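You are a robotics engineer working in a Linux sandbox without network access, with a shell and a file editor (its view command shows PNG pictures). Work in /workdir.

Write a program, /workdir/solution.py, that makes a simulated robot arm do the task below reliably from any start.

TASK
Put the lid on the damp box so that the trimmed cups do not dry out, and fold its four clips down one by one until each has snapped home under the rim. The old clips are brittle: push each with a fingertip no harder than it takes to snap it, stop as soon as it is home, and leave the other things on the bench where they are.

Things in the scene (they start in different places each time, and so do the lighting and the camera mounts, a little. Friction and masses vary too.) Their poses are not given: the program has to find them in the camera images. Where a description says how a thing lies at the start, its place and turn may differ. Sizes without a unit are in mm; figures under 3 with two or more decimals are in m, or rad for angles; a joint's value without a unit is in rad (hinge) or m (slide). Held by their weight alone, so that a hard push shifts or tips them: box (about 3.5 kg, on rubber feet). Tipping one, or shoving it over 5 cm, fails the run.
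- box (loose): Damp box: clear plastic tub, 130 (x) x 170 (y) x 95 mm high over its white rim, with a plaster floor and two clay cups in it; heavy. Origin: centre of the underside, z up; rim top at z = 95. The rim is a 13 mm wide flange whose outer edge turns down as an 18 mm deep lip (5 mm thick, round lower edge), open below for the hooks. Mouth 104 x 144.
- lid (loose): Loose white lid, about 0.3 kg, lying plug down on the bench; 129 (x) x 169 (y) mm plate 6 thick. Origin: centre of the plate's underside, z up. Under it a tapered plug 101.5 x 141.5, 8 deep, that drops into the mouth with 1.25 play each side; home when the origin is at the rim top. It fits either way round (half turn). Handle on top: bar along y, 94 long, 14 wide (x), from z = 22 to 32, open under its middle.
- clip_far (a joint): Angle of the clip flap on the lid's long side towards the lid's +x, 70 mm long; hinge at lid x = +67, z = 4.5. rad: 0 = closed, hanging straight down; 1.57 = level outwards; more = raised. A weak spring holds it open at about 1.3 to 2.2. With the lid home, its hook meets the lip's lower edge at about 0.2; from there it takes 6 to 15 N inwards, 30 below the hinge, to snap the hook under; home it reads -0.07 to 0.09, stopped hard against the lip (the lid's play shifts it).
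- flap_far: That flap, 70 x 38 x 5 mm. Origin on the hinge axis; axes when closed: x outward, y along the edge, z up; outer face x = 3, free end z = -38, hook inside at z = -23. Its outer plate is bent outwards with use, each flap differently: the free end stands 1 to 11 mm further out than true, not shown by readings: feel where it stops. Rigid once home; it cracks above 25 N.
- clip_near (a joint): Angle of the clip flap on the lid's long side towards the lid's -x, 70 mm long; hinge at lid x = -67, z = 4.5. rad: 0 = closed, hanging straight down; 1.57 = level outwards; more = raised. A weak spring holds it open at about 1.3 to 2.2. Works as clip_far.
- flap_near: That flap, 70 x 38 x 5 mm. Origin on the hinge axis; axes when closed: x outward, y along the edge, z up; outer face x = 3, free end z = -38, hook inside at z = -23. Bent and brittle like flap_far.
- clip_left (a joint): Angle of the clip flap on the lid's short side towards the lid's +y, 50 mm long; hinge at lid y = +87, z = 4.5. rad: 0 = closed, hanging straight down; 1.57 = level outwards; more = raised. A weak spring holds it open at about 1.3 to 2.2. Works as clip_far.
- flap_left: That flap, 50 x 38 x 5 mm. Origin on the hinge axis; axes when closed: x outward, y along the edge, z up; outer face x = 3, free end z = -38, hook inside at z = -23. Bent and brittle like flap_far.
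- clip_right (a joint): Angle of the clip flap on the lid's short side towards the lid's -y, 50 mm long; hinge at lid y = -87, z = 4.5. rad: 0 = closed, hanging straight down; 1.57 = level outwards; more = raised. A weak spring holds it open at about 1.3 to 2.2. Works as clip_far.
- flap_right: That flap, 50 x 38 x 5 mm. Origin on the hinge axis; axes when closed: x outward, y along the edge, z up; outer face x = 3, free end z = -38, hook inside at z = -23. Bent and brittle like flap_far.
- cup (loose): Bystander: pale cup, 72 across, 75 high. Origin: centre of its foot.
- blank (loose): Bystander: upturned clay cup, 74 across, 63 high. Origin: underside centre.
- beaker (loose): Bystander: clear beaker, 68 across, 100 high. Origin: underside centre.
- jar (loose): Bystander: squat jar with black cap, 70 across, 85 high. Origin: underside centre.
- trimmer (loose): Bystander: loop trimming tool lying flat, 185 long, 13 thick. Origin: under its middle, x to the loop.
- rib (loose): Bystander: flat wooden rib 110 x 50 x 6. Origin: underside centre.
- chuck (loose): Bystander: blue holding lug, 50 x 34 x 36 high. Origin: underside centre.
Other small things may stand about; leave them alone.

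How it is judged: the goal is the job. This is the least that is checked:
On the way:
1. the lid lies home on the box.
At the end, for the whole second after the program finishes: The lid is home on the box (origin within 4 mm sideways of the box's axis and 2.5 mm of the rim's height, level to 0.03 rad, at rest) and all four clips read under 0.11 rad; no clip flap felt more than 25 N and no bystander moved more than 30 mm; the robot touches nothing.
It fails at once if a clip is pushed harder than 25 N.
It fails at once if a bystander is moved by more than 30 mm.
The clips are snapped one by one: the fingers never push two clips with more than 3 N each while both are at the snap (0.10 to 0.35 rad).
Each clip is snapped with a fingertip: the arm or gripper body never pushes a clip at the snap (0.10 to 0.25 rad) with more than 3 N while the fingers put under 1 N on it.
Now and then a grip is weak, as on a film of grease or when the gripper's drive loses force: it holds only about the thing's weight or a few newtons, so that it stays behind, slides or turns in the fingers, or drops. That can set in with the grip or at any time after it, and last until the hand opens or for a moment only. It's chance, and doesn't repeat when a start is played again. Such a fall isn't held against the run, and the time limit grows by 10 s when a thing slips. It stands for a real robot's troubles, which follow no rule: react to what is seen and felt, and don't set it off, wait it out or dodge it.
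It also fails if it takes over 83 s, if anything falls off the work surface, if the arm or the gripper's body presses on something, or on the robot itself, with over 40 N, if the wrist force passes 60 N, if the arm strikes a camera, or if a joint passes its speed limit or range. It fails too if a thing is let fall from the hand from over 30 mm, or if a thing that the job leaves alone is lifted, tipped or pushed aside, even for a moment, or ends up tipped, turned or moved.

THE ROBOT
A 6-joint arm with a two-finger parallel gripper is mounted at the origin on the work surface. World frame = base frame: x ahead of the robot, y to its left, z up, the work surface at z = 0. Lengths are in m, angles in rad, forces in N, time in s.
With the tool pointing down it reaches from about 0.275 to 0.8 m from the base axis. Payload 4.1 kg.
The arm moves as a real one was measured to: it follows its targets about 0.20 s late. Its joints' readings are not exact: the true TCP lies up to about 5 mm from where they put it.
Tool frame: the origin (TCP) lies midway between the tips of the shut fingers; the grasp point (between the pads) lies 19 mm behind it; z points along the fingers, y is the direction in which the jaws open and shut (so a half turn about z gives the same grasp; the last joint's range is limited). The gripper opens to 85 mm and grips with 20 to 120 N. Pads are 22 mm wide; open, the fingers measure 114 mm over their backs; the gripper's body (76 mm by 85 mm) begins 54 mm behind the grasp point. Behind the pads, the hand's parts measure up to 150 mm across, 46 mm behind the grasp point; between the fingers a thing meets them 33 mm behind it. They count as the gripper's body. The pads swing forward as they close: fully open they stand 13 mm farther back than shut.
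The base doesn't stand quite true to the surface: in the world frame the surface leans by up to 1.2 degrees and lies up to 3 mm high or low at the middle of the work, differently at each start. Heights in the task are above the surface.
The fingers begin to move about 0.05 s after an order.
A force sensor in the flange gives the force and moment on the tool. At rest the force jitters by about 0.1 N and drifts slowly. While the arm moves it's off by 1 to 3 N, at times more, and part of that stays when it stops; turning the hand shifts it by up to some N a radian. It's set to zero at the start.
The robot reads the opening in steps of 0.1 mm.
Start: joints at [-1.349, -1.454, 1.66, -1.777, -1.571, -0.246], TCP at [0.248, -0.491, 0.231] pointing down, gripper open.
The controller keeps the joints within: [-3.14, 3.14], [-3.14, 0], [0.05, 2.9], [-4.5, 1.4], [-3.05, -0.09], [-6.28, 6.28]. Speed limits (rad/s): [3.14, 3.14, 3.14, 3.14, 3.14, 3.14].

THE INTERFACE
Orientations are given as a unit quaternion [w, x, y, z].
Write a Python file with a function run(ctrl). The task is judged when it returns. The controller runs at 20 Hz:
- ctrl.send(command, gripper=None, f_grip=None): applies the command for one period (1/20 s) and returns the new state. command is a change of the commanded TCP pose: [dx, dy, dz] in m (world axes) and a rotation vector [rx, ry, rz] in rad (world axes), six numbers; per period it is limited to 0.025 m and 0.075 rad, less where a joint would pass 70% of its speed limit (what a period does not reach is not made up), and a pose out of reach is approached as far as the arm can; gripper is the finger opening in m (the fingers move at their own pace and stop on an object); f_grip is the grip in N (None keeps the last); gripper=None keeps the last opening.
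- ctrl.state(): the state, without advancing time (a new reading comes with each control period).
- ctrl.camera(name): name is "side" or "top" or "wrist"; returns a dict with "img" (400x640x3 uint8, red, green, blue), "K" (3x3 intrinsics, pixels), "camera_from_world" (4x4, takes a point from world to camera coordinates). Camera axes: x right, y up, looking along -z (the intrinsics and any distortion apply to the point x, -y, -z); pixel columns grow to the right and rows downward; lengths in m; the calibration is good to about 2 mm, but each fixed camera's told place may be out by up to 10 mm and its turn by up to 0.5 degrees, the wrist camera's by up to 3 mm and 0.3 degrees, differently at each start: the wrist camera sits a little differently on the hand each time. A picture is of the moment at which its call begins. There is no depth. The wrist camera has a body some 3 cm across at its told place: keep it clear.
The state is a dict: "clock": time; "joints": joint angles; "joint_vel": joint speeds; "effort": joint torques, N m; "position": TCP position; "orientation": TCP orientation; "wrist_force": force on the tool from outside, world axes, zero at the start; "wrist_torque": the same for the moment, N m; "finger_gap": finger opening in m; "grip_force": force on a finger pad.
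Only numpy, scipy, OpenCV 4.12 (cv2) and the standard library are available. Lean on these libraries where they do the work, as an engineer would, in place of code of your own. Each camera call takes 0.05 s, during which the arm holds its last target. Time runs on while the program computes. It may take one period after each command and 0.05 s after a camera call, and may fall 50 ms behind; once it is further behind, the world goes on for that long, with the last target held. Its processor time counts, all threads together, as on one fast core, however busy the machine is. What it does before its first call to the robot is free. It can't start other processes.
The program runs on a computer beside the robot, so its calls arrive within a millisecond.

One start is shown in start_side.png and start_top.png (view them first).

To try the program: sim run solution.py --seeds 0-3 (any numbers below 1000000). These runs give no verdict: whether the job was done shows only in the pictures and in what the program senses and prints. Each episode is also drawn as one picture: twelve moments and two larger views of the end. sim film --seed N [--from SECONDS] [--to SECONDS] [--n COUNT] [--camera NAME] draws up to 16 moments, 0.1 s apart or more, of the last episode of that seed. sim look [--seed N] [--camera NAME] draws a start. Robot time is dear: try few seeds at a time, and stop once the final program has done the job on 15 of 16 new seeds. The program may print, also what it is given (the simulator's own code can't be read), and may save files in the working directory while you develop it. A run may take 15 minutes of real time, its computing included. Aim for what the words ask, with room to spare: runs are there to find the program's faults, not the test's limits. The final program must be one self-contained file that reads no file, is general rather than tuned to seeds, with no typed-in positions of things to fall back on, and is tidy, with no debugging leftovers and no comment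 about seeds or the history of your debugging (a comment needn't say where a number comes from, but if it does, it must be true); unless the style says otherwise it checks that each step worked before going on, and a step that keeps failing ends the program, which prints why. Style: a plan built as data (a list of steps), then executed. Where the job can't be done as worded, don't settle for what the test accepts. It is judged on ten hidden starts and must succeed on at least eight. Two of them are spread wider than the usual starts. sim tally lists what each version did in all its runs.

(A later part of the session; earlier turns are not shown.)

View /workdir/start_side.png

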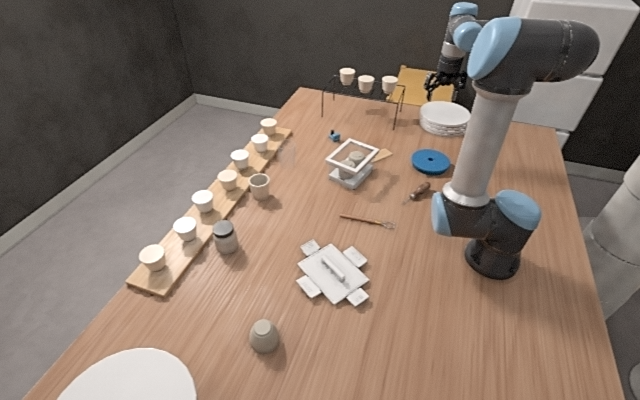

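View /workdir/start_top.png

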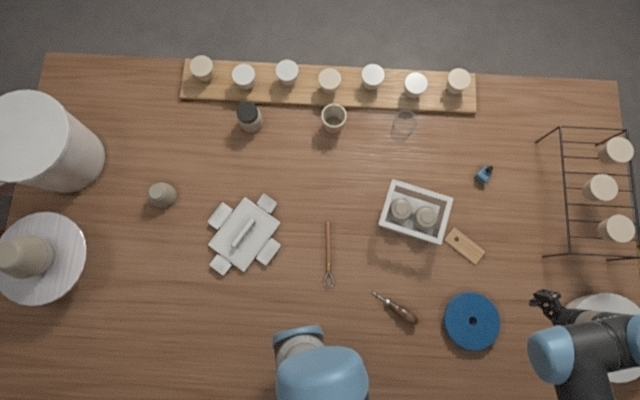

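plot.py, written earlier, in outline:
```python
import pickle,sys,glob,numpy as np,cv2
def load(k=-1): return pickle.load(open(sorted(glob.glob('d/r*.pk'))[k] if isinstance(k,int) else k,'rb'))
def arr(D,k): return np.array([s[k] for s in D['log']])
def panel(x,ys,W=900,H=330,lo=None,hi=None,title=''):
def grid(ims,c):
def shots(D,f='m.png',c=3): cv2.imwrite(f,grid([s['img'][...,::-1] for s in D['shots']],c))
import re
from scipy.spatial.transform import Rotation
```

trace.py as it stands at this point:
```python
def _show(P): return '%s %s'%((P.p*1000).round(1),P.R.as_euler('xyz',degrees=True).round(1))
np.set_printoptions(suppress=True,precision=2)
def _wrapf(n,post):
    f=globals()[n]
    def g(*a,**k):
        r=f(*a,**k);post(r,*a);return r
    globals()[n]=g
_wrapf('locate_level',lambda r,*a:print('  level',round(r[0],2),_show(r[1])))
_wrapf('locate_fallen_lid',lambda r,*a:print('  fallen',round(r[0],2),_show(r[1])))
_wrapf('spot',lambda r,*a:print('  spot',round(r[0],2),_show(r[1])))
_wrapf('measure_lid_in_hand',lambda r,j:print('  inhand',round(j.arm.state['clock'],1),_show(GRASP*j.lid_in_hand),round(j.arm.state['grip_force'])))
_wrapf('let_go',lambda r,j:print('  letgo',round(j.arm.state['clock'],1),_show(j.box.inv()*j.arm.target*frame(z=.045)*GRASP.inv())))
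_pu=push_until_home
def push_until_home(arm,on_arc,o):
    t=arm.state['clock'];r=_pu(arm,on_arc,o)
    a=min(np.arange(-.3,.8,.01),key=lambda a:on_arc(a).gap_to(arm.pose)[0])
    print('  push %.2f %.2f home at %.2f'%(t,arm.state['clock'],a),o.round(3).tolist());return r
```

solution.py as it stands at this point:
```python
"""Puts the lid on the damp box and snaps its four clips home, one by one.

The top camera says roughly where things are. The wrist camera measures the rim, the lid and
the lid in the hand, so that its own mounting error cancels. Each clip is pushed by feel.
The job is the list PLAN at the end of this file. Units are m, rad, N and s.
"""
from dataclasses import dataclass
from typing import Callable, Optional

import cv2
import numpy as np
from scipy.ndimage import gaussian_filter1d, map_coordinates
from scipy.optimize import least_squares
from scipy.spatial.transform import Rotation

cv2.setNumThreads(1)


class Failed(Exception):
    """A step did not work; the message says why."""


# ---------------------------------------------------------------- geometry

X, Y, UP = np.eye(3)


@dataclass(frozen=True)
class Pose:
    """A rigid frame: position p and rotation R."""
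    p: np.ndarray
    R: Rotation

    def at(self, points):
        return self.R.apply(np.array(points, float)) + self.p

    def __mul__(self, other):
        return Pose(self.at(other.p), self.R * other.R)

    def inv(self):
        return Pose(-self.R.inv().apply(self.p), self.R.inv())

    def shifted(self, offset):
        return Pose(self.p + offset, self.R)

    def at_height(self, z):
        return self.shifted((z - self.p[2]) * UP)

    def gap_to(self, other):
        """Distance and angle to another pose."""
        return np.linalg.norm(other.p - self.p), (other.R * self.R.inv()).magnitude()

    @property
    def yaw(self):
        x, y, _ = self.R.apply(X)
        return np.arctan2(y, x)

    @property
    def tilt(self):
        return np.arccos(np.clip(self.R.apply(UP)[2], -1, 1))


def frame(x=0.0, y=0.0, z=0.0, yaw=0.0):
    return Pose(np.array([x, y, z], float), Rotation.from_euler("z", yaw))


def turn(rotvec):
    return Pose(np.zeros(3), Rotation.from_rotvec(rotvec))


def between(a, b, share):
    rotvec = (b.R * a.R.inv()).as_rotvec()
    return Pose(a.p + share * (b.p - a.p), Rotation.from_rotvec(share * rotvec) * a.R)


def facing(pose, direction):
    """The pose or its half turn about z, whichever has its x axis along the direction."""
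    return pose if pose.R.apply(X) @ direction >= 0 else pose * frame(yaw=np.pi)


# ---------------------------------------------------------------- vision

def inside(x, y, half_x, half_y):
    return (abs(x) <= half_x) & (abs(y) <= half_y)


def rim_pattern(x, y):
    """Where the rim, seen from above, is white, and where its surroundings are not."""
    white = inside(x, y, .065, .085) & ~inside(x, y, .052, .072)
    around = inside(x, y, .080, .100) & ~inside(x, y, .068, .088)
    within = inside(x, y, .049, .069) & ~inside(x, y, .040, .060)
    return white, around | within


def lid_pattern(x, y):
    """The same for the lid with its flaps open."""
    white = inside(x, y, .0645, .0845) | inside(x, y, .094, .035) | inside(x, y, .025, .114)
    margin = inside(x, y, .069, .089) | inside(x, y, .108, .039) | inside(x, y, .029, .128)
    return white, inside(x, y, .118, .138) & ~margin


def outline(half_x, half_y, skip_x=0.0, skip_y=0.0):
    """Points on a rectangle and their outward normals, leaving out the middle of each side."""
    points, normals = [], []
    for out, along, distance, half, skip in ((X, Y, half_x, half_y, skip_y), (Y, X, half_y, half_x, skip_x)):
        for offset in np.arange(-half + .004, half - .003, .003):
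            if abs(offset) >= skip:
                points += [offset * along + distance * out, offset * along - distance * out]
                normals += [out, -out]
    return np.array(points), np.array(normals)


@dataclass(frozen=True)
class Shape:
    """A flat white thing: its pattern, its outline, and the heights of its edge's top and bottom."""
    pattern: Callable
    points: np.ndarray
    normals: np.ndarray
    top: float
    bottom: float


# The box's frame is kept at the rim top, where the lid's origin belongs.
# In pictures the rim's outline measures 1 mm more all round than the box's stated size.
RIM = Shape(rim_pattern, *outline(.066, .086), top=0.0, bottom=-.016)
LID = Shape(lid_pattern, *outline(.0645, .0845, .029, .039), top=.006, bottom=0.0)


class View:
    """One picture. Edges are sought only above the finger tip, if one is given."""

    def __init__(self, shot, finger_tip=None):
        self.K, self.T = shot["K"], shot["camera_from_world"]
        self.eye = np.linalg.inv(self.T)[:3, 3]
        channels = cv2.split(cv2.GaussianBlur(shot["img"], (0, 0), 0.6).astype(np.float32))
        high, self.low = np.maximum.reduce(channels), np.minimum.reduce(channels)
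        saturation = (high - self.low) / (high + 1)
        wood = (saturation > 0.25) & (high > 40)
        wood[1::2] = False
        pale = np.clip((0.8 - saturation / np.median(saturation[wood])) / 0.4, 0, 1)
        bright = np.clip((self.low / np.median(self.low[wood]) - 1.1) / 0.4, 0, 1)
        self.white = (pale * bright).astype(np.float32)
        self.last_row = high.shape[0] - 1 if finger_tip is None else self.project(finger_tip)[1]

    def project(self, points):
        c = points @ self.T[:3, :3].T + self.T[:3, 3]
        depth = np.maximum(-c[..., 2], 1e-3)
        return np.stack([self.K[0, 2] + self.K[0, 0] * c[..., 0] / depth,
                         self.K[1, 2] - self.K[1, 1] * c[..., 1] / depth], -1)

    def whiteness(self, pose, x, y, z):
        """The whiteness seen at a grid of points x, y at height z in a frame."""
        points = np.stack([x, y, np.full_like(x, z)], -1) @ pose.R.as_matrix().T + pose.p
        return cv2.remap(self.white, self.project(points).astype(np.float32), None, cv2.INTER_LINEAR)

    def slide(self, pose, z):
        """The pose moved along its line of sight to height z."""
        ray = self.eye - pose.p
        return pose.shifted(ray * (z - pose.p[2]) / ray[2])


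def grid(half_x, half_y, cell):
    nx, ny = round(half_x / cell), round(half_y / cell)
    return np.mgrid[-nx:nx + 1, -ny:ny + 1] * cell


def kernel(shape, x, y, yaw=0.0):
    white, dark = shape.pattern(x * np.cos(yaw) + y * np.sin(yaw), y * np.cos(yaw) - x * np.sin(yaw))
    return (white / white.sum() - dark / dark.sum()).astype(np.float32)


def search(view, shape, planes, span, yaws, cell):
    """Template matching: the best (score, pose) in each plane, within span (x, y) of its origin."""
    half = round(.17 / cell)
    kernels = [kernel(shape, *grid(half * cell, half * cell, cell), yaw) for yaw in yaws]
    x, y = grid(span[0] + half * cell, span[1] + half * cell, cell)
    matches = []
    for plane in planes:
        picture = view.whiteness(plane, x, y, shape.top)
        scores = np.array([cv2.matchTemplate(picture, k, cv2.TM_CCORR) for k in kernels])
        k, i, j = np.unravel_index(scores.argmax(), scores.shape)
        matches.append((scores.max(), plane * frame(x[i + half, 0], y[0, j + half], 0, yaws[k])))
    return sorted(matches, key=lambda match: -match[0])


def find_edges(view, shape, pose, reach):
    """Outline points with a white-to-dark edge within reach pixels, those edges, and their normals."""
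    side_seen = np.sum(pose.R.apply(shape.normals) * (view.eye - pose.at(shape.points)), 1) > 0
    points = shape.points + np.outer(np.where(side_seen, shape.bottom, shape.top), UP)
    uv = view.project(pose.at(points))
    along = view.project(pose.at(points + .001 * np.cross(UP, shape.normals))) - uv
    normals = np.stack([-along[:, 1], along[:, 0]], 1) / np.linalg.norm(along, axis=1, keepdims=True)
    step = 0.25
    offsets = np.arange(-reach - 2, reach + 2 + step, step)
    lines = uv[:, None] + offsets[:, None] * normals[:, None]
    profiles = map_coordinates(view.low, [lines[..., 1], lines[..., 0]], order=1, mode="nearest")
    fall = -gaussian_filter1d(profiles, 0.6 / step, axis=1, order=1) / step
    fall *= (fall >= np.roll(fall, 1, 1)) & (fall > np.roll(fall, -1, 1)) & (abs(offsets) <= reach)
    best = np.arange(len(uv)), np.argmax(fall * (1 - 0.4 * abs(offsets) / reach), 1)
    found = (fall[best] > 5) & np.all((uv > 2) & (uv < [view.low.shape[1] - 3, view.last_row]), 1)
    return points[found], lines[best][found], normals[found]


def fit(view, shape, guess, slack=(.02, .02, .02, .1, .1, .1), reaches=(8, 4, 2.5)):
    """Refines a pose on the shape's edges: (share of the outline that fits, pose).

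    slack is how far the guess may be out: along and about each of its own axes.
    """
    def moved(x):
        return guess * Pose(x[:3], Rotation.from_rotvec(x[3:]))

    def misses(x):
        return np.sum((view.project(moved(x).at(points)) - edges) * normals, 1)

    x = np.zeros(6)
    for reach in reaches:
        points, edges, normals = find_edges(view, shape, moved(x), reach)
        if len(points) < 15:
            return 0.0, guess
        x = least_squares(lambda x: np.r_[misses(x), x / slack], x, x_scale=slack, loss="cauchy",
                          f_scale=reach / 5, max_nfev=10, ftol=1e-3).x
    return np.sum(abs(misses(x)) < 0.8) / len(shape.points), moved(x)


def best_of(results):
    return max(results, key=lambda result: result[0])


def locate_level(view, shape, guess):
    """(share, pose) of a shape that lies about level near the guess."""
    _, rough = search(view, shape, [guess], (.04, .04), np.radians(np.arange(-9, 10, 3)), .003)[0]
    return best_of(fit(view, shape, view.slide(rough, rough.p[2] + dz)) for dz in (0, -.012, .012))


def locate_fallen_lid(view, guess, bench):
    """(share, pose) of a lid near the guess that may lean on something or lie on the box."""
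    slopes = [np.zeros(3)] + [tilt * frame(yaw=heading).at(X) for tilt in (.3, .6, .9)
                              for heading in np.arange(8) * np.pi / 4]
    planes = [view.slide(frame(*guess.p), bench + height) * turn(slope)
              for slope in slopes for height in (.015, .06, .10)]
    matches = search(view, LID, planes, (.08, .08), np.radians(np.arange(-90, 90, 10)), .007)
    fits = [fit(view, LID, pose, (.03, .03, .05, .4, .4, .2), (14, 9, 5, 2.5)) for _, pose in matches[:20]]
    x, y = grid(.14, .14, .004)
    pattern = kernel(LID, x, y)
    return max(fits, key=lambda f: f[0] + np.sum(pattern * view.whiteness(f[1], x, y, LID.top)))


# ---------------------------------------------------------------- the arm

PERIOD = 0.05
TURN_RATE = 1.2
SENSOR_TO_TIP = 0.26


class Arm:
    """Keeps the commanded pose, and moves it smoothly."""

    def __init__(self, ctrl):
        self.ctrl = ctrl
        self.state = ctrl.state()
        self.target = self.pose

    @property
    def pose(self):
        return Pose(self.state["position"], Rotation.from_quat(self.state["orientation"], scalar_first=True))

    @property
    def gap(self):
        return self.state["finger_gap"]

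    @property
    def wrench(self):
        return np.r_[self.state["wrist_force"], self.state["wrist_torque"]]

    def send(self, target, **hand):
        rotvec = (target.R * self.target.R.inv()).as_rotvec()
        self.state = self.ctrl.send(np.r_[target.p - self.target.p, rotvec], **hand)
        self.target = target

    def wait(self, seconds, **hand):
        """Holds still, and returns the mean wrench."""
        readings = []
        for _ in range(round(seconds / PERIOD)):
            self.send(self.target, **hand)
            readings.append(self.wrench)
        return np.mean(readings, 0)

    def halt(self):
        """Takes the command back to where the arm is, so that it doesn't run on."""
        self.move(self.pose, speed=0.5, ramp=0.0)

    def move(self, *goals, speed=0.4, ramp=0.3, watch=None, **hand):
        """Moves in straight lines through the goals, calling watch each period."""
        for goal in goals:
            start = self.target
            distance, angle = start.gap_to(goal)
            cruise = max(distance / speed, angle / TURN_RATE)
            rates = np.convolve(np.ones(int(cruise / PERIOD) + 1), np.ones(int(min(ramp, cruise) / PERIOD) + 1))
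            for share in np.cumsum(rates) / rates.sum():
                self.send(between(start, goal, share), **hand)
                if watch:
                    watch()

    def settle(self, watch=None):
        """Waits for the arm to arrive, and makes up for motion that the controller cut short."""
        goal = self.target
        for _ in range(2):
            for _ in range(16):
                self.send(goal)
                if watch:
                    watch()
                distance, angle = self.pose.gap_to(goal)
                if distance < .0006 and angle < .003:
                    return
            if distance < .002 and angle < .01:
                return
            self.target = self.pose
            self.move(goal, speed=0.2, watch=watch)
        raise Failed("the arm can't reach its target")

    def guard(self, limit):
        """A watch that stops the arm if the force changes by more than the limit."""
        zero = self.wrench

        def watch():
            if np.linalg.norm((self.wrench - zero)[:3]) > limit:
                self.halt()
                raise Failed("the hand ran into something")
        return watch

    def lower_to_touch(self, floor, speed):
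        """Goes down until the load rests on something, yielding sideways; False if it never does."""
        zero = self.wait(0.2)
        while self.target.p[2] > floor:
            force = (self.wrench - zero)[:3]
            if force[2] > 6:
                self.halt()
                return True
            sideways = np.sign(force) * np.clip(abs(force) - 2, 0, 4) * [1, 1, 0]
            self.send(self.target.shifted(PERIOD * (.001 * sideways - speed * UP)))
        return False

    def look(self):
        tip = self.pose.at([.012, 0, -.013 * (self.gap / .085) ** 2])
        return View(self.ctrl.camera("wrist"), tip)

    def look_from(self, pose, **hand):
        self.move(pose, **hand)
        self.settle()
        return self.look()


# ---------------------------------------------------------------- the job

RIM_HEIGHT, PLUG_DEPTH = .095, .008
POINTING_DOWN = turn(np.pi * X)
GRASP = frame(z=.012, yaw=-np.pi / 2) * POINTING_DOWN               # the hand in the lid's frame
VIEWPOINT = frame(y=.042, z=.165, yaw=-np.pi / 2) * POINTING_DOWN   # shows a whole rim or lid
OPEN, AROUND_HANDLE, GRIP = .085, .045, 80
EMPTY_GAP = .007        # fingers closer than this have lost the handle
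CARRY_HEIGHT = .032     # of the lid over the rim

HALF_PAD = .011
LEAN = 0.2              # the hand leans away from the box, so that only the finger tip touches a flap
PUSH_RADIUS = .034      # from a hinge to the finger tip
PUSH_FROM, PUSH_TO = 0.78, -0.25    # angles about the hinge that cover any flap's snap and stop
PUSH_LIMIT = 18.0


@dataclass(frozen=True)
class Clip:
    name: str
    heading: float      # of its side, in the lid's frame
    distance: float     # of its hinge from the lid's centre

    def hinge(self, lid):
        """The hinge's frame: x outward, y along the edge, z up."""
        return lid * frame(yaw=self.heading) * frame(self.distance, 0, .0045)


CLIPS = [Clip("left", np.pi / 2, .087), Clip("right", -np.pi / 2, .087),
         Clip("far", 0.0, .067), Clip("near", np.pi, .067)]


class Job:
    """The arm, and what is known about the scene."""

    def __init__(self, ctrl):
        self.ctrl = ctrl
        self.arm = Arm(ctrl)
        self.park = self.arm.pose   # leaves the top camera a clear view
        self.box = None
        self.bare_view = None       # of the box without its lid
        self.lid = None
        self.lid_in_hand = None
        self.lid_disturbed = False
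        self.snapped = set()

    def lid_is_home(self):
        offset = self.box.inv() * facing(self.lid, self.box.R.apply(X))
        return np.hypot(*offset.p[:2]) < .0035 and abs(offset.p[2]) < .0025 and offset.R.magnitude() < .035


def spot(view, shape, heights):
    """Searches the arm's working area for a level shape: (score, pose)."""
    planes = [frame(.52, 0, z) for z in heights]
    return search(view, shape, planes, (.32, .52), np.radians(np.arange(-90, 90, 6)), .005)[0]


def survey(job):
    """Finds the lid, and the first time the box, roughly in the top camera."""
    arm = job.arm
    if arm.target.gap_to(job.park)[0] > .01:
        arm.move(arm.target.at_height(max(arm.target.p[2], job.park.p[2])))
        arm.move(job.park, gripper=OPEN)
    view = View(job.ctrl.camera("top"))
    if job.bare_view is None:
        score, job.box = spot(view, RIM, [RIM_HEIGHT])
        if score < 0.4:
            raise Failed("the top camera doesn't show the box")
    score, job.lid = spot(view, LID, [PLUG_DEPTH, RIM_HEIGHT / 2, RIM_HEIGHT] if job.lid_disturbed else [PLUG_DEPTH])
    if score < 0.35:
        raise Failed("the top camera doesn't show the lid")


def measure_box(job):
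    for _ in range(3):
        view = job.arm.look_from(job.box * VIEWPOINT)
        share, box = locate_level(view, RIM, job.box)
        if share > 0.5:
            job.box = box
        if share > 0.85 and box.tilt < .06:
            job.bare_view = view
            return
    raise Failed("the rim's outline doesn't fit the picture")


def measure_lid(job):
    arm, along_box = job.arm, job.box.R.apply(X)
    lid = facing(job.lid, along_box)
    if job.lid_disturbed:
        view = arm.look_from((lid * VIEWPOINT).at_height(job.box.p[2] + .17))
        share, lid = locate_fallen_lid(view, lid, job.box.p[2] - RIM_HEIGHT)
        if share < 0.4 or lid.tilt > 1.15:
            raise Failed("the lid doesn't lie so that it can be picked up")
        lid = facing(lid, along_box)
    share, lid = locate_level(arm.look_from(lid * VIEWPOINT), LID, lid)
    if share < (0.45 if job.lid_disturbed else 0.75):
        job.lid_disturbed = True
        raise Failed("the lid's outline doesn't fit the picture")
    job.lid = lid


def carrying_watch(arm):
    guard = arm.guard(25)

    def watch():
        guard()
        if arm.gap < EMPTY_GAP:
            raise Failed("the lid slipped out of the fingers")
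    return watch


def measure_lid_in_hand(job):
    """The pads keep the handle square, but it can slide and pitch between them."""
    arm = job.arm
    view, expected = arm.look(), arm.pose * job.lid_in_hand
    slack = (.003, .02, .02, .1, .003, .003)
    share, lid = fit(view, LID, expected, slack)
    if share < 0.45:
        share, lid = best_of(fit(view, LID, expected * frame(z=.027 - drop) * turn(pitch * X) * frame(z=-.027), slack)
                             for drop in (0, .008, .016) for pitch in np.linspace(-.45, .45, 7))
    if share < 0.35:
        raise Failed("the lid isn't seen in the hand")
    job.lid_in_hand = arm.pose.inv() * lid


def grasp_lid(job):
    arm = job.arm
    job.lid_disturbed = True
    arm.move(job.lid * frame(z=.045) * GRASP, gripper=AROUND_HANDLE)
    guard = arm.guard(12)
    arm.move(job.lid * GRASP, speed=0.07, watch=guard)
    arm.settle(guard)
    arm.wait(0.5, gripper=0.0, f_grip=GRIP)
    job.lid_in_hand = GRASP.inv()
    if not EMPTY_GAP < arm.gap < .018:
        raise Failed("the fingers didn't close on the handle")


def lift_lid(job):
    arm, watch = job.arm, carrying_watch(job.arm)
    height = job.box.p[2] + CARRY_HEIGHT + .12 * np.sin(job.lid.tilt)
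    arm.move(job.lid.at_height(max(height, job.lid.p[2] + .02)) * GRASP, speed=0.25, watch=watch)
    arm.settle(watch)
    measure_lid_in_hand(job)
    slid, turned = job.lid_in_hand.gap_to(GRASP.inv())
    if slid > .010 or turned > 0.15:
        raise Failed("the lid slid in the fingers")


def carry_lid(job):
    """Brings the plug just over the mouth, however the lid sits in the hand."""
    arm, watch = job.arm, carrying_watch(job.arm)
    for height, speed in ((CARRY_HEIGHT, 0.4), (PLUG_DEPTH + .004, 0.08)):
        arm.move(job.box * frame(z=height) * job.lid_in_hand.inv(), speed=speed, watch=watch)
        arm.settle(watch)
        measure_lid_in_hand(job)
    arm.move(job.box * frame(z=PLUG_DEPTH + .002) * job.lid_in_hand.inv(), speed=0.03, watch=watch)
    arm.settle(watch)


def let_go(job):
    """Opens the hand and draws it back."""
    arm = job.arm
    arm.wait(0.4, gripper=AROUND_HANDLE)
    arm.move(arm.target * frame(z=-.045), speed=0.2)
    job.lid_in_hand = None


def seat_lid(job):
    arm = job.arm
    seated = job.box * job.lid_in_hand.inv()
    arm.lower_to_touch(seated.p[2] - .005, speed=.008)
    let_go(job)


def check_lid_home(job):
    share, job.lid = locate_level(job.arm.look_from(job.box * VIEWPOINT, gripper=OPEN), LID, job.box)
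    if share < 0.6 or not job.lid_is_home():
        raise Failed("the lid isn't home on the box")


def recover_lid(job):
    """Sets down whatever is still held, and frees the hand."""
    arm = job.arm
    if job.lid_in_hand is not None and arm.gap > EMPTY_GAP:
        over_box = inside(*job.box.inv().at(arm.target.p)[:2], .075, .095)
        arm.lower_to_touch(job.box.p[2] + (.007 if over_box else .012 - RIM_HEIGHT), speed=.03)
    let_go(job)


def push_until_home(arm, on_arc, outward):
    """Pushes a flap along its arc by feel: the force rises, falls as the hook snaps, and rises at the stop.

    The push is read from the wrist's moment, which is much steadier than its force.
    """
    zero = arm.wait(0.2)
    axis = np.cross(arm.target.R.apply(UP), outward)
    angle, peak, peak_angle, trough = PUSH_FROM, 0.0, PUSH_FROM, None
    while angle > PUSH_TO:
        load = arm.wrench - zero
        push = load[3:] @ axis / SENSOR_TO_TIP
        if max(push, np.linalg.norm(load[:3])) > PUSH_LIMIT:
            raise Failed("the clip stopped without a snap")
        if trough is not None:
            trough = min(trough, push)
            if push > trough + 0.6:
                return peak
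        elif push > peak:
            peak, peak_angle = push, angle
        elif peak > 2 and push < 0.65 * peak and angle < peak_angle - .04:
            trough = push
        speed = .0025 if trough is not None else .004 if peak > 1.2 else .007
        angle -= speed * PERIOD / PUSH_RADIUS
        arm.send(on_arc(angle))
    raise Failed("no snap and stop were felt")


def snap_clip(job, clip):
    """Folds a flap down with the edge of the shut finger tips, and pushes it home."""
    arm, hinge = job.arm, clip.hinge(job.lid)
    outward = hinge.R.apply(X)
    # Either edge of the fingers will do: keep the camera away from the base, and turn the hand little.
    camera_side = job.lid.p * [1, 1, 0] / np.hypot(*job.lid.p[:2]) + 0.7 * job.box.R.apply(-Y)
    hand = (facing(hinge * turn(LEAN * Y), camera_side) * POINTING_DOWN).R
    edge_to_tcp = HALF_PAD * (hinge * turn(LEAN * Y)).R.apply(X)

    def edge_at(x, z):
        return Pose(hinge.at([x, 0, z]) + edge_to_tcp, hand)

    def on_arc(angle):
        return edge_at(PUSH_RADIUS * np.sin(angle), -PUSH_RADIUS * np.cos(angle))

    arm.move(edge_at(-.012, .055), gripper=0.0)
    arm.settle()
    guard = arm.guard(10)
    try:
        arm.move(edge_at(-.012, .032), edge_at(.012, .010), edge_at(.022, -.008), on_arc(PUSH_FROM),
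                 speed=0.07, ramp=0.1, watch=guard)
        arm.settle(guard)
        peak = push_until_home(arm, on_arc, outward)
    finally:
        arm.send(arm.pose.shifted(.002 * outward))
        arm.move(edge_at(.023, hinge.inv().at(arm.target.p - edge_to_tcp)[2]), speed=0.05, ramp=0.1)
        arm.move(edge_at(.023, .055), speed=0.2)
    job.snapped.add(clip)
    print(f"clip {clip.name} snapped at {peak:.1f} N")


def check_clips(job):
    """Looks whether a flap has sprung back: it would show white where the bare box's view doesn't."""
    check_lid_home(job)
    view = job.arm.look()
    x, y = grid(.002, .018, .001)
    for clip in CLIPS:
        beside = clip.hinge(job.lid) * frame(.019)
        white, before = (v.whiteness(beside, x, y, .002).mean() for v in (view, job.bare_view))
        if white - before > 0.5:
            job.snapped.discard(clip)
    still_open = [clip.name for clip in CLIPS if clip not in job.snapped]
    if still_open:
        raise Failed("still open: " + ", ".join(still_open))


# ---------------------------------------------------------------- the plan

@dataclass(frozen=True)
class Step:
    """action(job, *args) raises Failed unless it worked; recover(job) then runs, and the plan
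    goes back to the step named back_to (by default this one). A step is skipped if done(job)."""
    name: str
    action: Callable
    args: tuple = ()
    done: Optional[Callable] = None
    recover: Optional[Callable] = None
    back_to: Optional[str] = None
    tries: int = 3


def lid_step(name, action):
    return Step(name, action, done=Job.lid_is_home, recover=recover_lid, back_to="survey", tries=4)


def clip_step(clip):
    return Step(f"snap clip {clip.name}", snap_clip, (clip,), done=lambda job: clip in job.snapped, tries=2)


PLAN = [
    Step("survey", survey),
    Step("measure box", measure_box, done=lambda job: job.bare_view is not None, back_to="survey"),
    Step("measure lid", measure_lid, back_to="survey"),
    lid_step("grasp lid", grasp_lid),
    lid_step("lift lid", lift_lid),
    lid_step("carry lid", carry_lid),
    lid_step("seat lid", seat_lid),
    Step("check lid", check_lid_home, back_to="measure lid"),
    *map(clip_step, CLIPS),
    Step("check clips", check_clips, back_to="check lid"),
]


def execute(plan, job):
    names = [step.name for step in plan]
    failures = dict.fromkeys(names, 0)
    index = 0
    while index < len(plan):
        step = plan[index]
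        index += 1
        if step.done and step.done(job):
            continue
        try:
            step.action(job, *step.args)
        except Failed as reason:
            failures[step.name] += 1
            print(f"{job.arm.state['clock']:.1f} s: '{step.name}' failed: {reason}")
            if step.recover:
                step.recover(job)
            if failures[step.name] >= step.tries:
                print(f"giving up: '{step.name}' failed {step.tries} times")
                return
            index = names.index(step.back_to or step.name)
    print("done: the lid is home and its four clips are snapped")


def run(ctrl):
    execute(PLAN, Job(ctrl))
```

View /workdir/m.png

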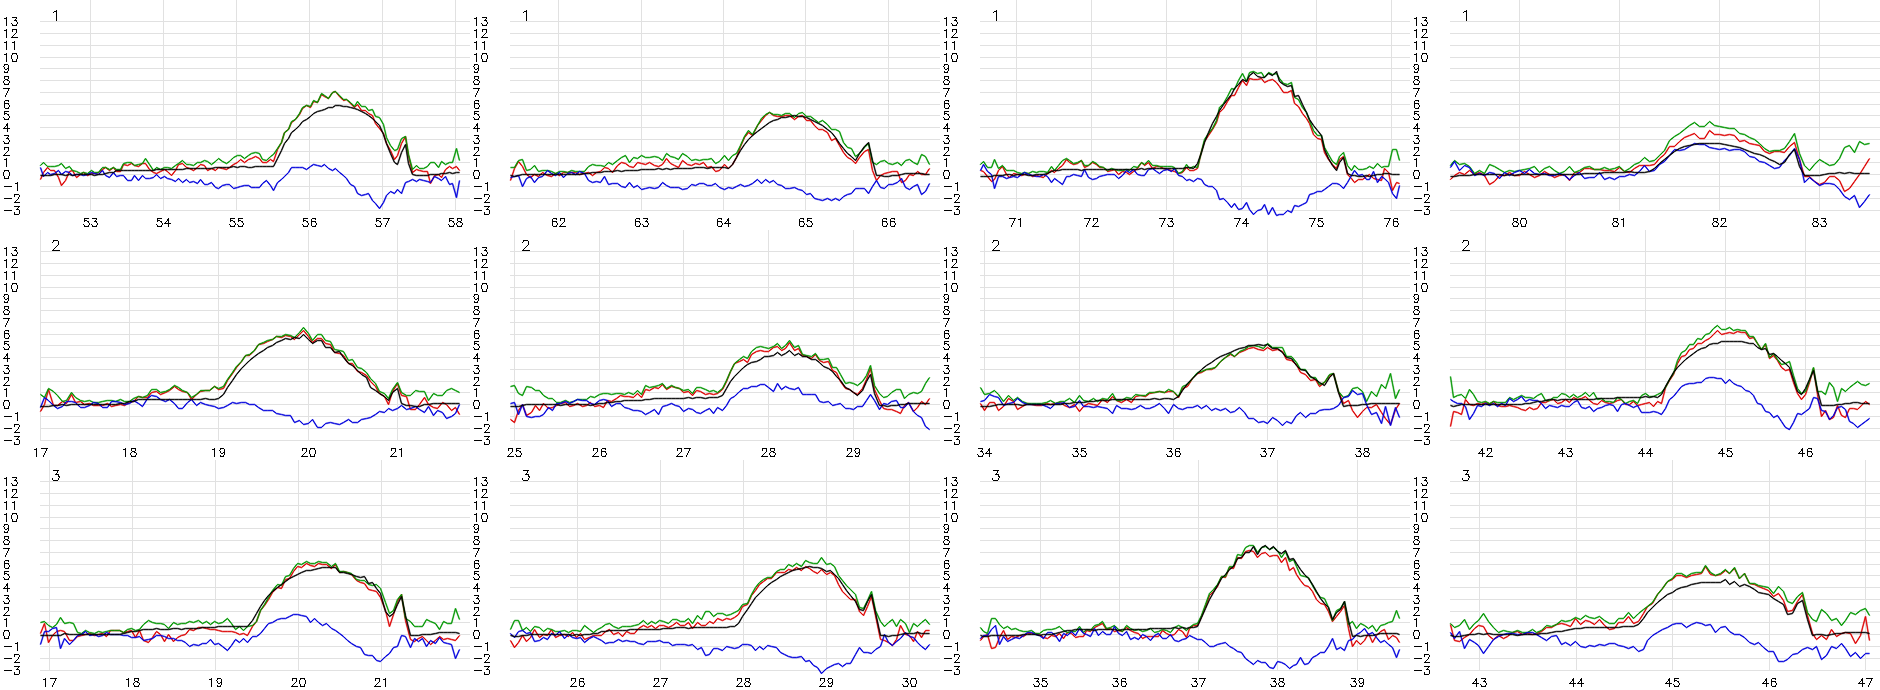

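```bash
cd /workdir; python3 - <<'E'
s=open('solution.py').read()
def rep(a,b):
    global s
    assert s.count(a)==1,a
    s=s.replace(a,b)
rep('''top=.006, bottom=0.0)
''','''top=.006, bottom=0.0)
FRONT = LID.points[:, 1] < 0    # the half of a held lid that the wrist camera sees
HELD_LID = replace(LID, points=LID.points[FRONT], normals=LID.normals[FRONT])
''')
rep("import dataclass","import dataclass, replace")
rep("np.arange(-reach - 2, reach + 2 + step, step)","np.arange(-reach - 4, reach + 4 + step, step)")
rep('''    best = np.arange(len(uv))''','''    # Thin lines, such as the lid's ribs, are no edges: it has to stay dark beyond.
    shift = round(3.5 / step)
    fall *= np.roll(profiles, -shift, 1) < 0.8 * np.roll(profiles, shift, 1)
    best = np.arange(len(uv))''')
rep('''def locate_fallen_lid(''','''def locate_lid_on_rim(view, guess, box):
    """(share, pose) of a lid whose plug rests on the rim. The rim showing beside it would spoil a free fit."""
    level = view.slide(frame(*guess.p, guess.yaw), box.p[2] + .005)
    _, rough = search(view, LID, [level], (.03, .03), np.radians(np.arange(-9, 10, 1.5)), .002)[0]
    return fit(view, LID, rough, (.003, .003, 1e-4, 1e-3, 1e-3, .03), (3, 2))


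def locate_fallen_lid(''')
open('solution.py','w').write(s)
E
cat > t2.py <<'E'
from solution import *
from plot import *
import time
def sh(r): return '%.2f %s %s'%(r[0],(r[1].p*1000).round(1),r[1].R.as_euler('xyz',degrees=True).round(1))
def V(w):
    s=w['s'];T=Pose(s['position'],Rotation.from_quat(s['orientation'],scalar_first=True))
    return View(w,T.at([.012,0,-.013*(s['finger_gap']/.085)**2])),T
if __name__=='__main__':
  D=load('d/r1799217857225.pk');box=Pose(np.array([.4701,-.2794,.0989]),Rotation.from_euler('xyz',[.5,.9,16],degrees=True))
  for i,w in enumerate(D['shots']):
    if w['name']=='top' or i<3: continue
    v,T=V(w)
    if w['s']['finger_gap']<.02:
        print(i,'held');e=T*GRASP.inv()
        rs=[fit(v,HELD_LID,e* frame(z=.027 - drop) * turn(pitch * X) * frame(z=-.027),(.003, .02, .02, .1, .003, .003)) for drop in (0, .008, .016) for pitch in np.linspace(-.45, .45, 7)]
        for r in (rs[3],best_of(rs)):print('   ',sh((r[0],e.inv()*r[1])))
        print('   ',np.round([r[0] for r in rs],2))
    else:
        r=locate_level(v,LID,box);print(i,'level',sh(r));print('   onrim',sh(locate_lid_on_rim(v,r[1],box)))
E
python3 t2.py
```

```text
3 held
    1.00 [ 2.5 -0.4 -0.5] [0.2 0.  0.2]
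    1.00 [ 2.5 -0.4 -0.5] [0.2 0.  0.2]
    [0.   0.   0.7  1.   0.36 0.   0.   0.   0.   1.   0.82 0.   0.   0.   0.   0.52 0.82 0.72 0.   0.   0.  ]
4 held
    0.84 [ 2.6 -1.4 -1.2] [-0.3  0.   0.3]
    0.84 [ 2.6 -1.4 -1.2] [-0.3  0.   0.3]
    [0.   0.   0.6  0.84 0.   0.   0.   0.   0.56 0.84 0.6  0.   0.   0.   0.56 0.84 0.6  0.6  0.   0.   0.  ]
5 held
    1.00 [ 2.9 -0.6 -0.9] [-0.1  0.   0.1]
    1.00 [ 2.9 -0.6 -0.9] [-0.1  0.   0.1]
    [0.   0.   0.7  1.   0.   0.   0.   0.   0.   0.7  0.72 0.   0.   0.   0.68 0.52 0.72 0.72 0.   0.   0.  ]
6 level 1.00 [ 472.7 -285.7  103.5] [-2.8  0.7 16.3]
   onrim 0.52 [ 471.5 -282.1  103.9] [-0.   0.  15.8]
7 level 1.00 [ 472.6 -285.8  103.9] [-2.7  0.7 16.3]
   onrim 0.79 [ 472.7 -286.4  103.9] [-0.  -0.  16.4]
8 level 1.00 [ 472.6 -285.7  103.5] [-2.6  0.8 16.3]
   onrim 0.66 [ 472.6 -286.2  103.9] [-0.  -0.  16.6]
10 level 0.89 [ 475.  -284.5  105.9] [-1.5 -2.  17.2]
   onrim 0.64 [ 475.1 -285.   103.9] [-0.  -0.  16.9]
11 level 0.87 [ 474.8 -284.6  106. ] [-1.7 -2.5 17.2]
   onrim 0.62 [ 475.1 -285.1  103.9] [-0.  -0.  16.9]
13 level 0.86 [ 477.  -283.8  106.8] [-2.3 -3.1 17.6]
   onrim 0.61 [ 478.2 -283.8  103.9] [-0.  -0.  17.9]
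14 level 0.89 [ 474.5 -282.8  117.2] [-5.9  2.7 16.6]
   onrim 0.57 [ 478.2 -283.8  103.9] [-0.  -0.  18.2]
15 held
    0.68 [ 0.  -0.7  0.3] [ 5.2 -0.   0.2]
    0.68 [ 0.  -0.7  0.3] [ 5.2 -0.   0.2]
    [0.   0.   0.34 0.68 0.   0.   0.   0.   0.   0.68 0.68 0.   0.   0.   0.   0.   0.68 0.68 0.   0.   0.  ]
17 level 0.75 [ 479.1 -283.5  106.9] [-1.9 -3.2 17.2]
   onrim 0.51 [ 480.1 -283.3  103.9] [ 0.  -0.  17.7]
18 level 0.74 [ 479.  -283.7  107.2] [-1.8 -3.6 17.3]
   onrim 0.53 [ 480.3 -283.4  103.9] [ 0.  -0.  17.7]
19 held
    1.00 [ 0.8 -0.4 -0.2] [ 0.8 -0.   0.1]
    1.00 [ 0.8 -0.4 -0.6] [0.5 0.  0.1]
    [0.   0.   1.   1.   0.56 0.   0.   0.   0.   1.   1.   0.   0.   0.   0.   0.52 1.   0.44 0.   0.   0.  ]
20 held
    0.98 [ 0.8 -0.4 -0.1] [ 0.9 -0.   0.1]
    1.00 [ 0.8 -0.4 -0.2] [0.8 0.  0.1]
    [0.   0.   1.   0.98 0.56 0.   0.   0.   0.   0.98 0.98 0.   0.   0.   0.   0.52 1.   0.42 0.   0.   0.  ]
21 held
    1.00 [ 0.8 -0.3 -0.2] [ 0.8 -0.   0.1]
    1.00 [ 0.8 -0.3 -0.2] [ 0.8 -0.   0.1]
    [0.   0.   0.96 1.   0.56 0.   0.   0.   0.96 0.96 1.   0.   0.   0.   0.98 0.98 0.96 0.44 0.   0.   0.  ]
22 level 1.00 [ 470.9 -279.3  100.9] [ 0.6  0.7 16. ]
   onrim 1.00 [ 470.8 -279.2  101.3] [ 0.  0. 16.]
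23 level 1.00 [ 470.9 -279.2  100.8] [ 0.4  1.1 16.1]
   onrim 1.00 [ 470.7 -279.1  100.9] [ 0.  0. 16.]
24 level 1.00 [ 470.9 -279.1  100.9] [ 0.2  1.  16.1]
   onrim 1.00 [ 470.7 -279.1  101. ] [ 0.  0. 16.]
```

```bash
cd /workdir; python3 - <<'E'
s=open('solution.py').read()
def rep(a,b):
    global s
    assert s.count(a)==1,a
    s=s.replace(a,b)
def repf(start,end,new):
    global s
    i=s.index(start);j=s.index(end,i);s=s[:i]+new+s[j:]
rep("        self.lid_in_hand = None\n        self.lid_dist","        self.grasp = GRASP\n        self.lid_in_hand = None\n        self.lid_dist")
rep('''        return np.hypot(*offset.p[:2]) < .0035 and abs(offset.p[2]) < .0025 and offset.R.magnitude() < .035
''','''        # The rim shows past a seated lid, which therefore looks about 1 mm high.
        return np.hypot(*offset.p[:2]) < .0035 and abs(offset.p[2] - .001) < .0025 and offset.R.magnitude() < .03
''')
repf("    share, lid = locate_level(arm.look_from(lid * VIEWPOINT)","def let_go",'''    view = arm.look_from(lid * VIEWPOINT)
    share, lid = locate_level(view, LID, lid)
    if share < 0.95 and lid.gap_to(job.box)[0] < .04 and lid.tilt < 0.2:
        share, lid = locate_lid_on_rim(view, lid, job.box)
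    if share < (0.4 if job.lid_disturbed else 0.75):
        job.lid_disturbed = True
        raise Failed("the lid's outline doesn't fit the picture")
    job.lid = lid


def check_held(arm):
    if arm.gap < EMPTY_GAP:
        raise Failed("the lid slipped out of the fingers")
    if np.linalg.norm(arm.wrench[:3]) > 38:
        arm.halt()
        raise Failed("the lid ran into something")


def see_lid_in_hand(job):
    """The lid in the tool's frame. The pads keep its handle square, but it can slide and pitch."""
    view, hand = job.arm.look(), job.arm.pose
    expected, slack = hand * job.lid_in_hand, (.003, .02, .02, .1, .003, .003)
    share, lid = fit(view, HELD_LID, expected, slack)
    if share < 0.8:
        guesses = [expected * frame(z=HANDLE_HEIGHT - drop) * turn(pitch * X) * frame(z=-HANDLE_HEIGHT)
                   for drop in (0, .008, .016) for pitch in np.linspace(-.5, .5, 11)]
        share, lid = best_of(fit(view, HELD_LID, guess, slack) for guess in guesses)
    if share < 0.55:
        raise Failed("the lid isn't seen in the hand")
    return hand.inv() * lid


def grasp_lid(job):
    arm = job.arm
    job.lid_disturbed = True
    arm.move(job.lid * frame(z=.045) * job.grasp, gripper=AROUND_HANDLE)
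    guard = arm.guard(12)
    arm.move(job.lid * job.grasp, speed=0.07, watch=guard)
    arm.settle(guard)
    arm.wait(0.5, gripper=0.0, f_grip=GRIP)
    if not EMPTY_GAP < arm.gap < .018:
        raise Failed("the fingers didn't close on the handle")
    job.lid_in_hand = job.grasp.inv()


def lift_lid(job):
    arm = job.arm

    def watch():
        if arm.state["grip_force"] < GRIP / 3:
            arm.halt()
            raise Failed("the grip gave way")
        check_held(arm)

    height = job.box.p[2] + CARRY_HEIGHT + .12 * np.sin(job.lid.tilt)
    arm.move(job.lid.at_height(max(height, job.lid.p[2] + .02)) * job.grasp, speed=0.25, watch=watch)
    arm.settle(watch)
    job.lid_in_hand = see_lid_in_hand(job)
    offset = GRASP * job.lid_in_hand
    if offset.p[2] < -.012 or offset.R.magnitude() > 0.25:
        raise Failed("the lid slid in the fingers")
    # The pads centre the handle, so a sideways offset is the camera's error: any later grasp allows for it.
    job.grasp = frame(x=-offset.p[0]) * GRASP


def carry_lid(job):
    """Brings the plug just over the mouth, however the lid sits in the hand."""
    arm = job.arm

    def hover(height, speed):
        arm.move(job.box * frame(z=height) * job.lid_in_hand.inv(), speed=speed, watch=lambda: check_held(arm))
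        arm.settle(lambda: check_held(arm))

    for height, speed in ((CARRY_HEIGHT, 0.4), (PLUG_DEPTH + .003, 0.06)):
        hover(height, speed)
        # The rim behind the lid blurs this measurement, so only a clear change is believed.
        seen = see_lid_in_hand(job)
        slid, turned = seen.gap_to(job.lid_in_hand)
        if slid > .0025 or turned > .03:
            job.lid_in_hand = seen
            hover(height, 0.06)


''')
rep("speed=.008)","speed=.009)")
rep("RIM_HEIGHT, PLUG_DEPTH = .095, .008","RIM_HEIGHT, PLUG_DEPTH, HANDLE_HEIGHT = .095, .008, .027")
repf("def recover_lid","def push_until",'''def put_lid_back(job):
    """Frees the hand. A lid that is still held is first set down where it was picked up."""
    arm = job.arm
    if job.lid_in_hand is not None:
        rest = job.lid * job.lid_in_hand.inv()
        with suppress(Failed):
            check_held(arm)
            arm.move(rest.at_height(arm.target.p[2]), rest.at_height(min(arm.target.p[2], rest.p[2] + .022)),
                     speed=0.2, watch=lambda: check_held(arm))
            arm.lower_to_touch(rest.p[2] - .002, speed=.012)
    let_go(job)


''')
rep("from dataclasses","from contextlib import suppress\nfrom dataclasses")
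rep('''yielding sideways; False if it never does."""''','''or to the floor height, yielding sideways."""''')
rep('''                self.halt()
                return True
''','''                self.halt()
                return
''')
rep('''speed * UP)))
        return False
''','''speed * UP)))
''')
rep("PUSH_LIMIT = 18.0","PUSH_LIMIT = 16.5")
rep("trough + 0.6","trough + 0.8")
rep("peak > 2 and push < 0.65 * peak and angle < peak_angle - .04","peak > 1.6 and push < 0.75 * peak and angle < peak_angle - .04")
repf("def check_clips","# ------",'''def open_clips(job):
    """A flap that isn't home springs open, and shows white where the bare box's view doesn't."""
    view = job.arm.look_from(job.box * VIEWPOINT, gripper=OPEN)
    x, y = grid(.002, .018, .001)

    def white_beside(clip, view):
        return view.whiteness(clip.hinge(job.lid) * frame(.019), x, y, .002).mean()

    return {clip for clip in CLIPS if white_beside(clip, view) - white_beside(clip, job.bare_view) > 0.4}


def look_at_clip(job, clip):
    """A snap may have been too faint to feel: a flap that stays down isn't pushed again."""
    if clip not in open_clips(job):
        job.snapped.add(clip)


def check_clips(job):
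    check_lid_home(job)
    still_open = open_clips(job)
    job.snapped -= still_open
    if still_open:
        raise Failed("still open: " + ", ".join(sorted(clip.name for clip in still_open)))


''')
repf("    \"\"\"action(job","    name: str",'''    """action(job, *args) raises Failed unless it worked; recover(job, *args) then runs, and the plan
    goes back to the step named back_to (by default this one). A step is skipped if done(job)."""
''')
rep("step.recover(job)","step.recover(job, *step.args)")
repf("def lid_step","PLAN = [",'''def lid_step(name, action):
    return Step(name, action, done=lambda job: job.lid_is_home() or bool(job.snapped),
                recover=put_lid_back, back_to="survey", tries=4)


def clip_step(clip):
    return Step(f"snap clip {clip.name}", snap_clip, (clip,), done=lambda job: clip in job.snapped,
                recover=look_at_clip, tries=2)


''')
open('solution.py','w').write(s)
t=open('trace.py').read()
t=t.replace("_wrapf('measure_lid_in_hand'","_wrapf('see_lid_in_hand'").replace("_show(GRASP*j.lid_in_hand)","_show(GRASP*r)")
t+='''
_oc=open_clips
def open_clips(job):
    r=_oc(job);v=job.arm.look();x,y=grid(.002,.018,.001)
    print('  white',[[round(float(w.whiteness(c.hinge(job.lid)*frame(.019),x,y,.002).mean()),2) for w in (v,job.bare_view)] for c in CLIPS]);return r
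'''
open('trace.py','w').write(t)
E
cat solution.py trace.py wrap.py > dev.py; sim run dev.py --seeds 4-7 | tee o2.txt; python3 -c "
from plot import *
pushes(open('o2.txt').read())"
```

View /workdir/m.png

```text
seed 4: ran (50.2 s)
  peaks (forces smoothed over 0.04 s; joint_speed as a share of its limit): {'wrist_N': 9.65, 'joint_speed': 0.51}
  printed:
      spot 0.8 [575. 270.  95.] [  0.   0. -12.]
      spot 0.98 [515. -70.   8.] [  0.   0. -30.]
      level 1.0 [578.8 271.1  96.8] [ -0.1   0.6 -13.8]
      level 1.0 [523.  -73.7  11.4] [ -0.5   0.4 -29.2]
      inhand 8.1 [ 0.8 -0.1 -1.2] [-0.1  0.   0.4] 78
      inhand 9.8 [ 1.  -0.4 -0.5] [ 0.6 -0.   0.3] 78
      inhand 10.7 [ 1.  -0.5 -0.8] [ 0.3 -0.   0.3] 78
      letgo 13.2 [-0.8  0.   1.1] [ 0.1  0.  -0.4]
      level 1.0 [579.1 270.3  97.3] [ -0.3   0.4 -14.1]
      push 17.35 20.35 home at 0.40 [0.244, 0.97, -0.006]
    clip left snapped at 2.8 N
      push 24.75 28.25 home at 0.31 [-0.244, -0.97, 0.006]
    clip right snapped at 3.8 N
      push 33.45 37.25 home at 0.26 [0.97, -0.244, -0.008]
    clip far snapped at 5.3 N
      push 41.60 45.50 home at 0.23 [-0.97, 0.244, 0.008]
    clip near snapped at 2.8 N
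      level 1.0 [579.1 270.3  97.3] [ -0.2   0.6 -14.1]
      white [[0.31, 0.29], [0.0, 0.0], [0.0, 0.0], [0.0, 0.0]]
    done: the lid is home and its four clips are snapped
    log /workdir/d/r1799218061882.pk
seed 5: ran (49.75 s)
  peaks (forces smoothed over 0.04 s; joint_speed as a share of its limit): {'wrist_N': 19.05, 'joint_speed': 0.49}
  printed:
      spot 0.82 [ 460. -130.   95.] [ 0.  0. -6.]
      spot 0.95 [545. 295.   8.] [0. 0. 6.]
      level 1.0 [ 461.5 -130.7   92.4] [ 1.1  0.1 -7. ]
      level 1.0 [543.4 295.9  14. ] [ 1.1 -0.1  9.8]
      inhand 7.3 [ 0.4  0.1 -1.8] [-0.4 -0.  -0. ] 78
      inhand 9.2 [ 0.5  0.1 -1.1] [ 0.1 -0.  -0.1] 78
      inhand 10.1 [ 0.4  0.1 -0.9] [ 0.3 -0.  -0.1] 78
      letgo 12.7 [-0.4 -0.2  1.4] [0.4 0.  0. ]
      level 1.0 [ 461.2 -130.9   93.6] [ 1.1  0.5 -7.1]
      push 16.85 20.05 home at 0.37 [0.123, 0.992, 0.019]
    clip left snapped at 2.9 N
      push 24.45 28.80 home at 0.15 [-0.123, -0.992, -0.019]
    clip right snapped at 6.0 N
      push 34.10 37.15 home at 0.38 [0.992, -0.123, -0.008]
    clip far snapped at 5.0 N
      push 41.45 45.10 home at 0.27 [-0.992, 0.123, 0.008]
    clip near snapped at 4.4 N
      level 1.0 [ 461.3 -130.9   93.7] [ 1.2  0.5 -7. ]
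      white [[0.0, 0.0], [0.0, 0.0], [0.0, 0.0], [0.0, 0.0]]
    done: the lid is home and its four clips are snapped
    log /workdir/d/r1799218055736.pk
seed 6: ran (59.57 s, 0.67 s of it while the program computed)
  peaks (forces smoothed over 0.04 s; joint_speed as a share of its limit): {'wrist_N': 14.83, 'joint_speed': 0.48}
  printed:
      spot 0.7 [470.  85.  95.] [0. 0. 0.]
      spot 0.95 [635. -95.   8.] [  0.   0. -12.]
      level 1.0 [470.7  85.5 102.8] [ 0.4  0.8 -3.7]
      level 1.0 [633.7 -91.6  14.1] [ 0.   0.5 -9.3]
    6.2 s: 'lift lid' failed: the grip gave way
      letgo 7.6 [ 175.6 -166.7  -87.3] [-0.3 -0.3 -5.6]
      spot 0.95 [635. -95.   8.] [  0.   0. -12.]
      fallen 1.0 [633.6 -91.2  14.9] [-0.1  0.8 -9.2]
      level 1.0 [633.9 -91.5  14.2] [ 0.2  0.7 -9.2]
      inhand 17.3 [-0.3 -0.4 -1.7] [-0.3  0.   0.6] 78
      inhand 18.7 [-0.4 -0.4 -1. ] [0.1 0.  0.6] 78
      inhand 19.6 [-0.3 -0.4 -0.7] [0.3 0.  0.5] 78
      letgo 22.2 [0.3 0.3 1.2] [ 0.3  0.  -0.6]
      level 0.97 [471.4  85.6 103.2] [ 0.1  0.9 -4.3]
      push 26.37 30.82 home at 0.08 [0.075, 0.997, 0.002]
    clip left snapped at 5.8 N
      push 35.42 38.72 home at 0.31 [-0.075, -0.997, -0.002]
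    clip right snapped at 5.2 N
      push 43.92 47.57 home at 0.26 [0.997, -0.075, -0.016]
    clip far snapped at 6.7 N
      push 51.92 54.97 home at 0.35 [-0.997, 0.075, 0.016]
    clip near snapped at 4.0 N
      level 0.98 [471.4  85.6 103.3] [-0.1  1.1 -4.3]
      white [[0.0, 0.0], [0.0, 0.0], [0.0, 0.0], [0.0, 0.0]]
    done: the lid is home and its four clips are snapped
    log /workdir/d/r1799218077368.pk
seed 7: ran (51.1 s)
  peaks (forces smoothed over 0.04 s; joint_speed as a share of its limit): {'wrist_N': 8.12, 'joint_speed': 0.64}
  printed:
      spot 0.77 [ 615. -175.   95.] [  0.   0. -12.]
      spot 0.97 [530. 155.   8.] [ 0.  0. 66.]
      level 1.0 [ 615.5 -170.9   97.3] [ 1.2 -0.3 -8.8]
      level 1.0 [530.6 160.7  14.9] [ 0.3 -0.9 66.3]
      inhand 7.3 [ 2.3 -0.9 -1.2] [-0.3 -0.   0.1] 78
      inhand 9.2 [ 2.9 -1.4 -1. ] [-0.3 -0.  -0.6] 78
      inhand 10.2 [ 2.2 -0.7 -1.4] [-0.7 -0.   0.1] 78
      letgo 12.7 [-2.5  0.7  1.3] [ 0.3  0.  -0.1]
      level 1.0 [ 615.3 -169.8   98.1] [ 0.7 -0.1 -8.7]
      push 16.80 20.50 home at 0.27 [0.151, 0.989, 0.012]
    clip left snapped at 5.4 N
      push 24.95 28.30 home at 0.29 [-0.151, -0.989, -0.012]
    clip right snapped at 3.9 N
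      push 33.50 37.40 home at 0.22 [0.989, -0.151, 0.002]
    clip far snapped at 5.0 N
      push 42.40 46.40 home at 0.19 [-0.989, 0.151, -0.002]
    clip near snapped at 4.6 N
      level 1.0 [ 615.3 -169.7   98.2] [ 0.7 -0.3 -8.7]
      white [[0.0, 0.0], [0.0, 0.0], [0.0, 0.0], [0.0, 0.0]]
    done: the lid is home and its four clips are snapped
    log /workdir/d/r1799218058007.pk
seed 4 drawn, picture: /workdir/pics/film_11_4.png
seed 5 drawn, picture: /workdir/pics/film_11_5.png
seed 6 drawn, picture: /workdir/pics/film_11_6.png
seed 7 drawn, picture: /workdir/pics/film_11_7.png
4 run
```

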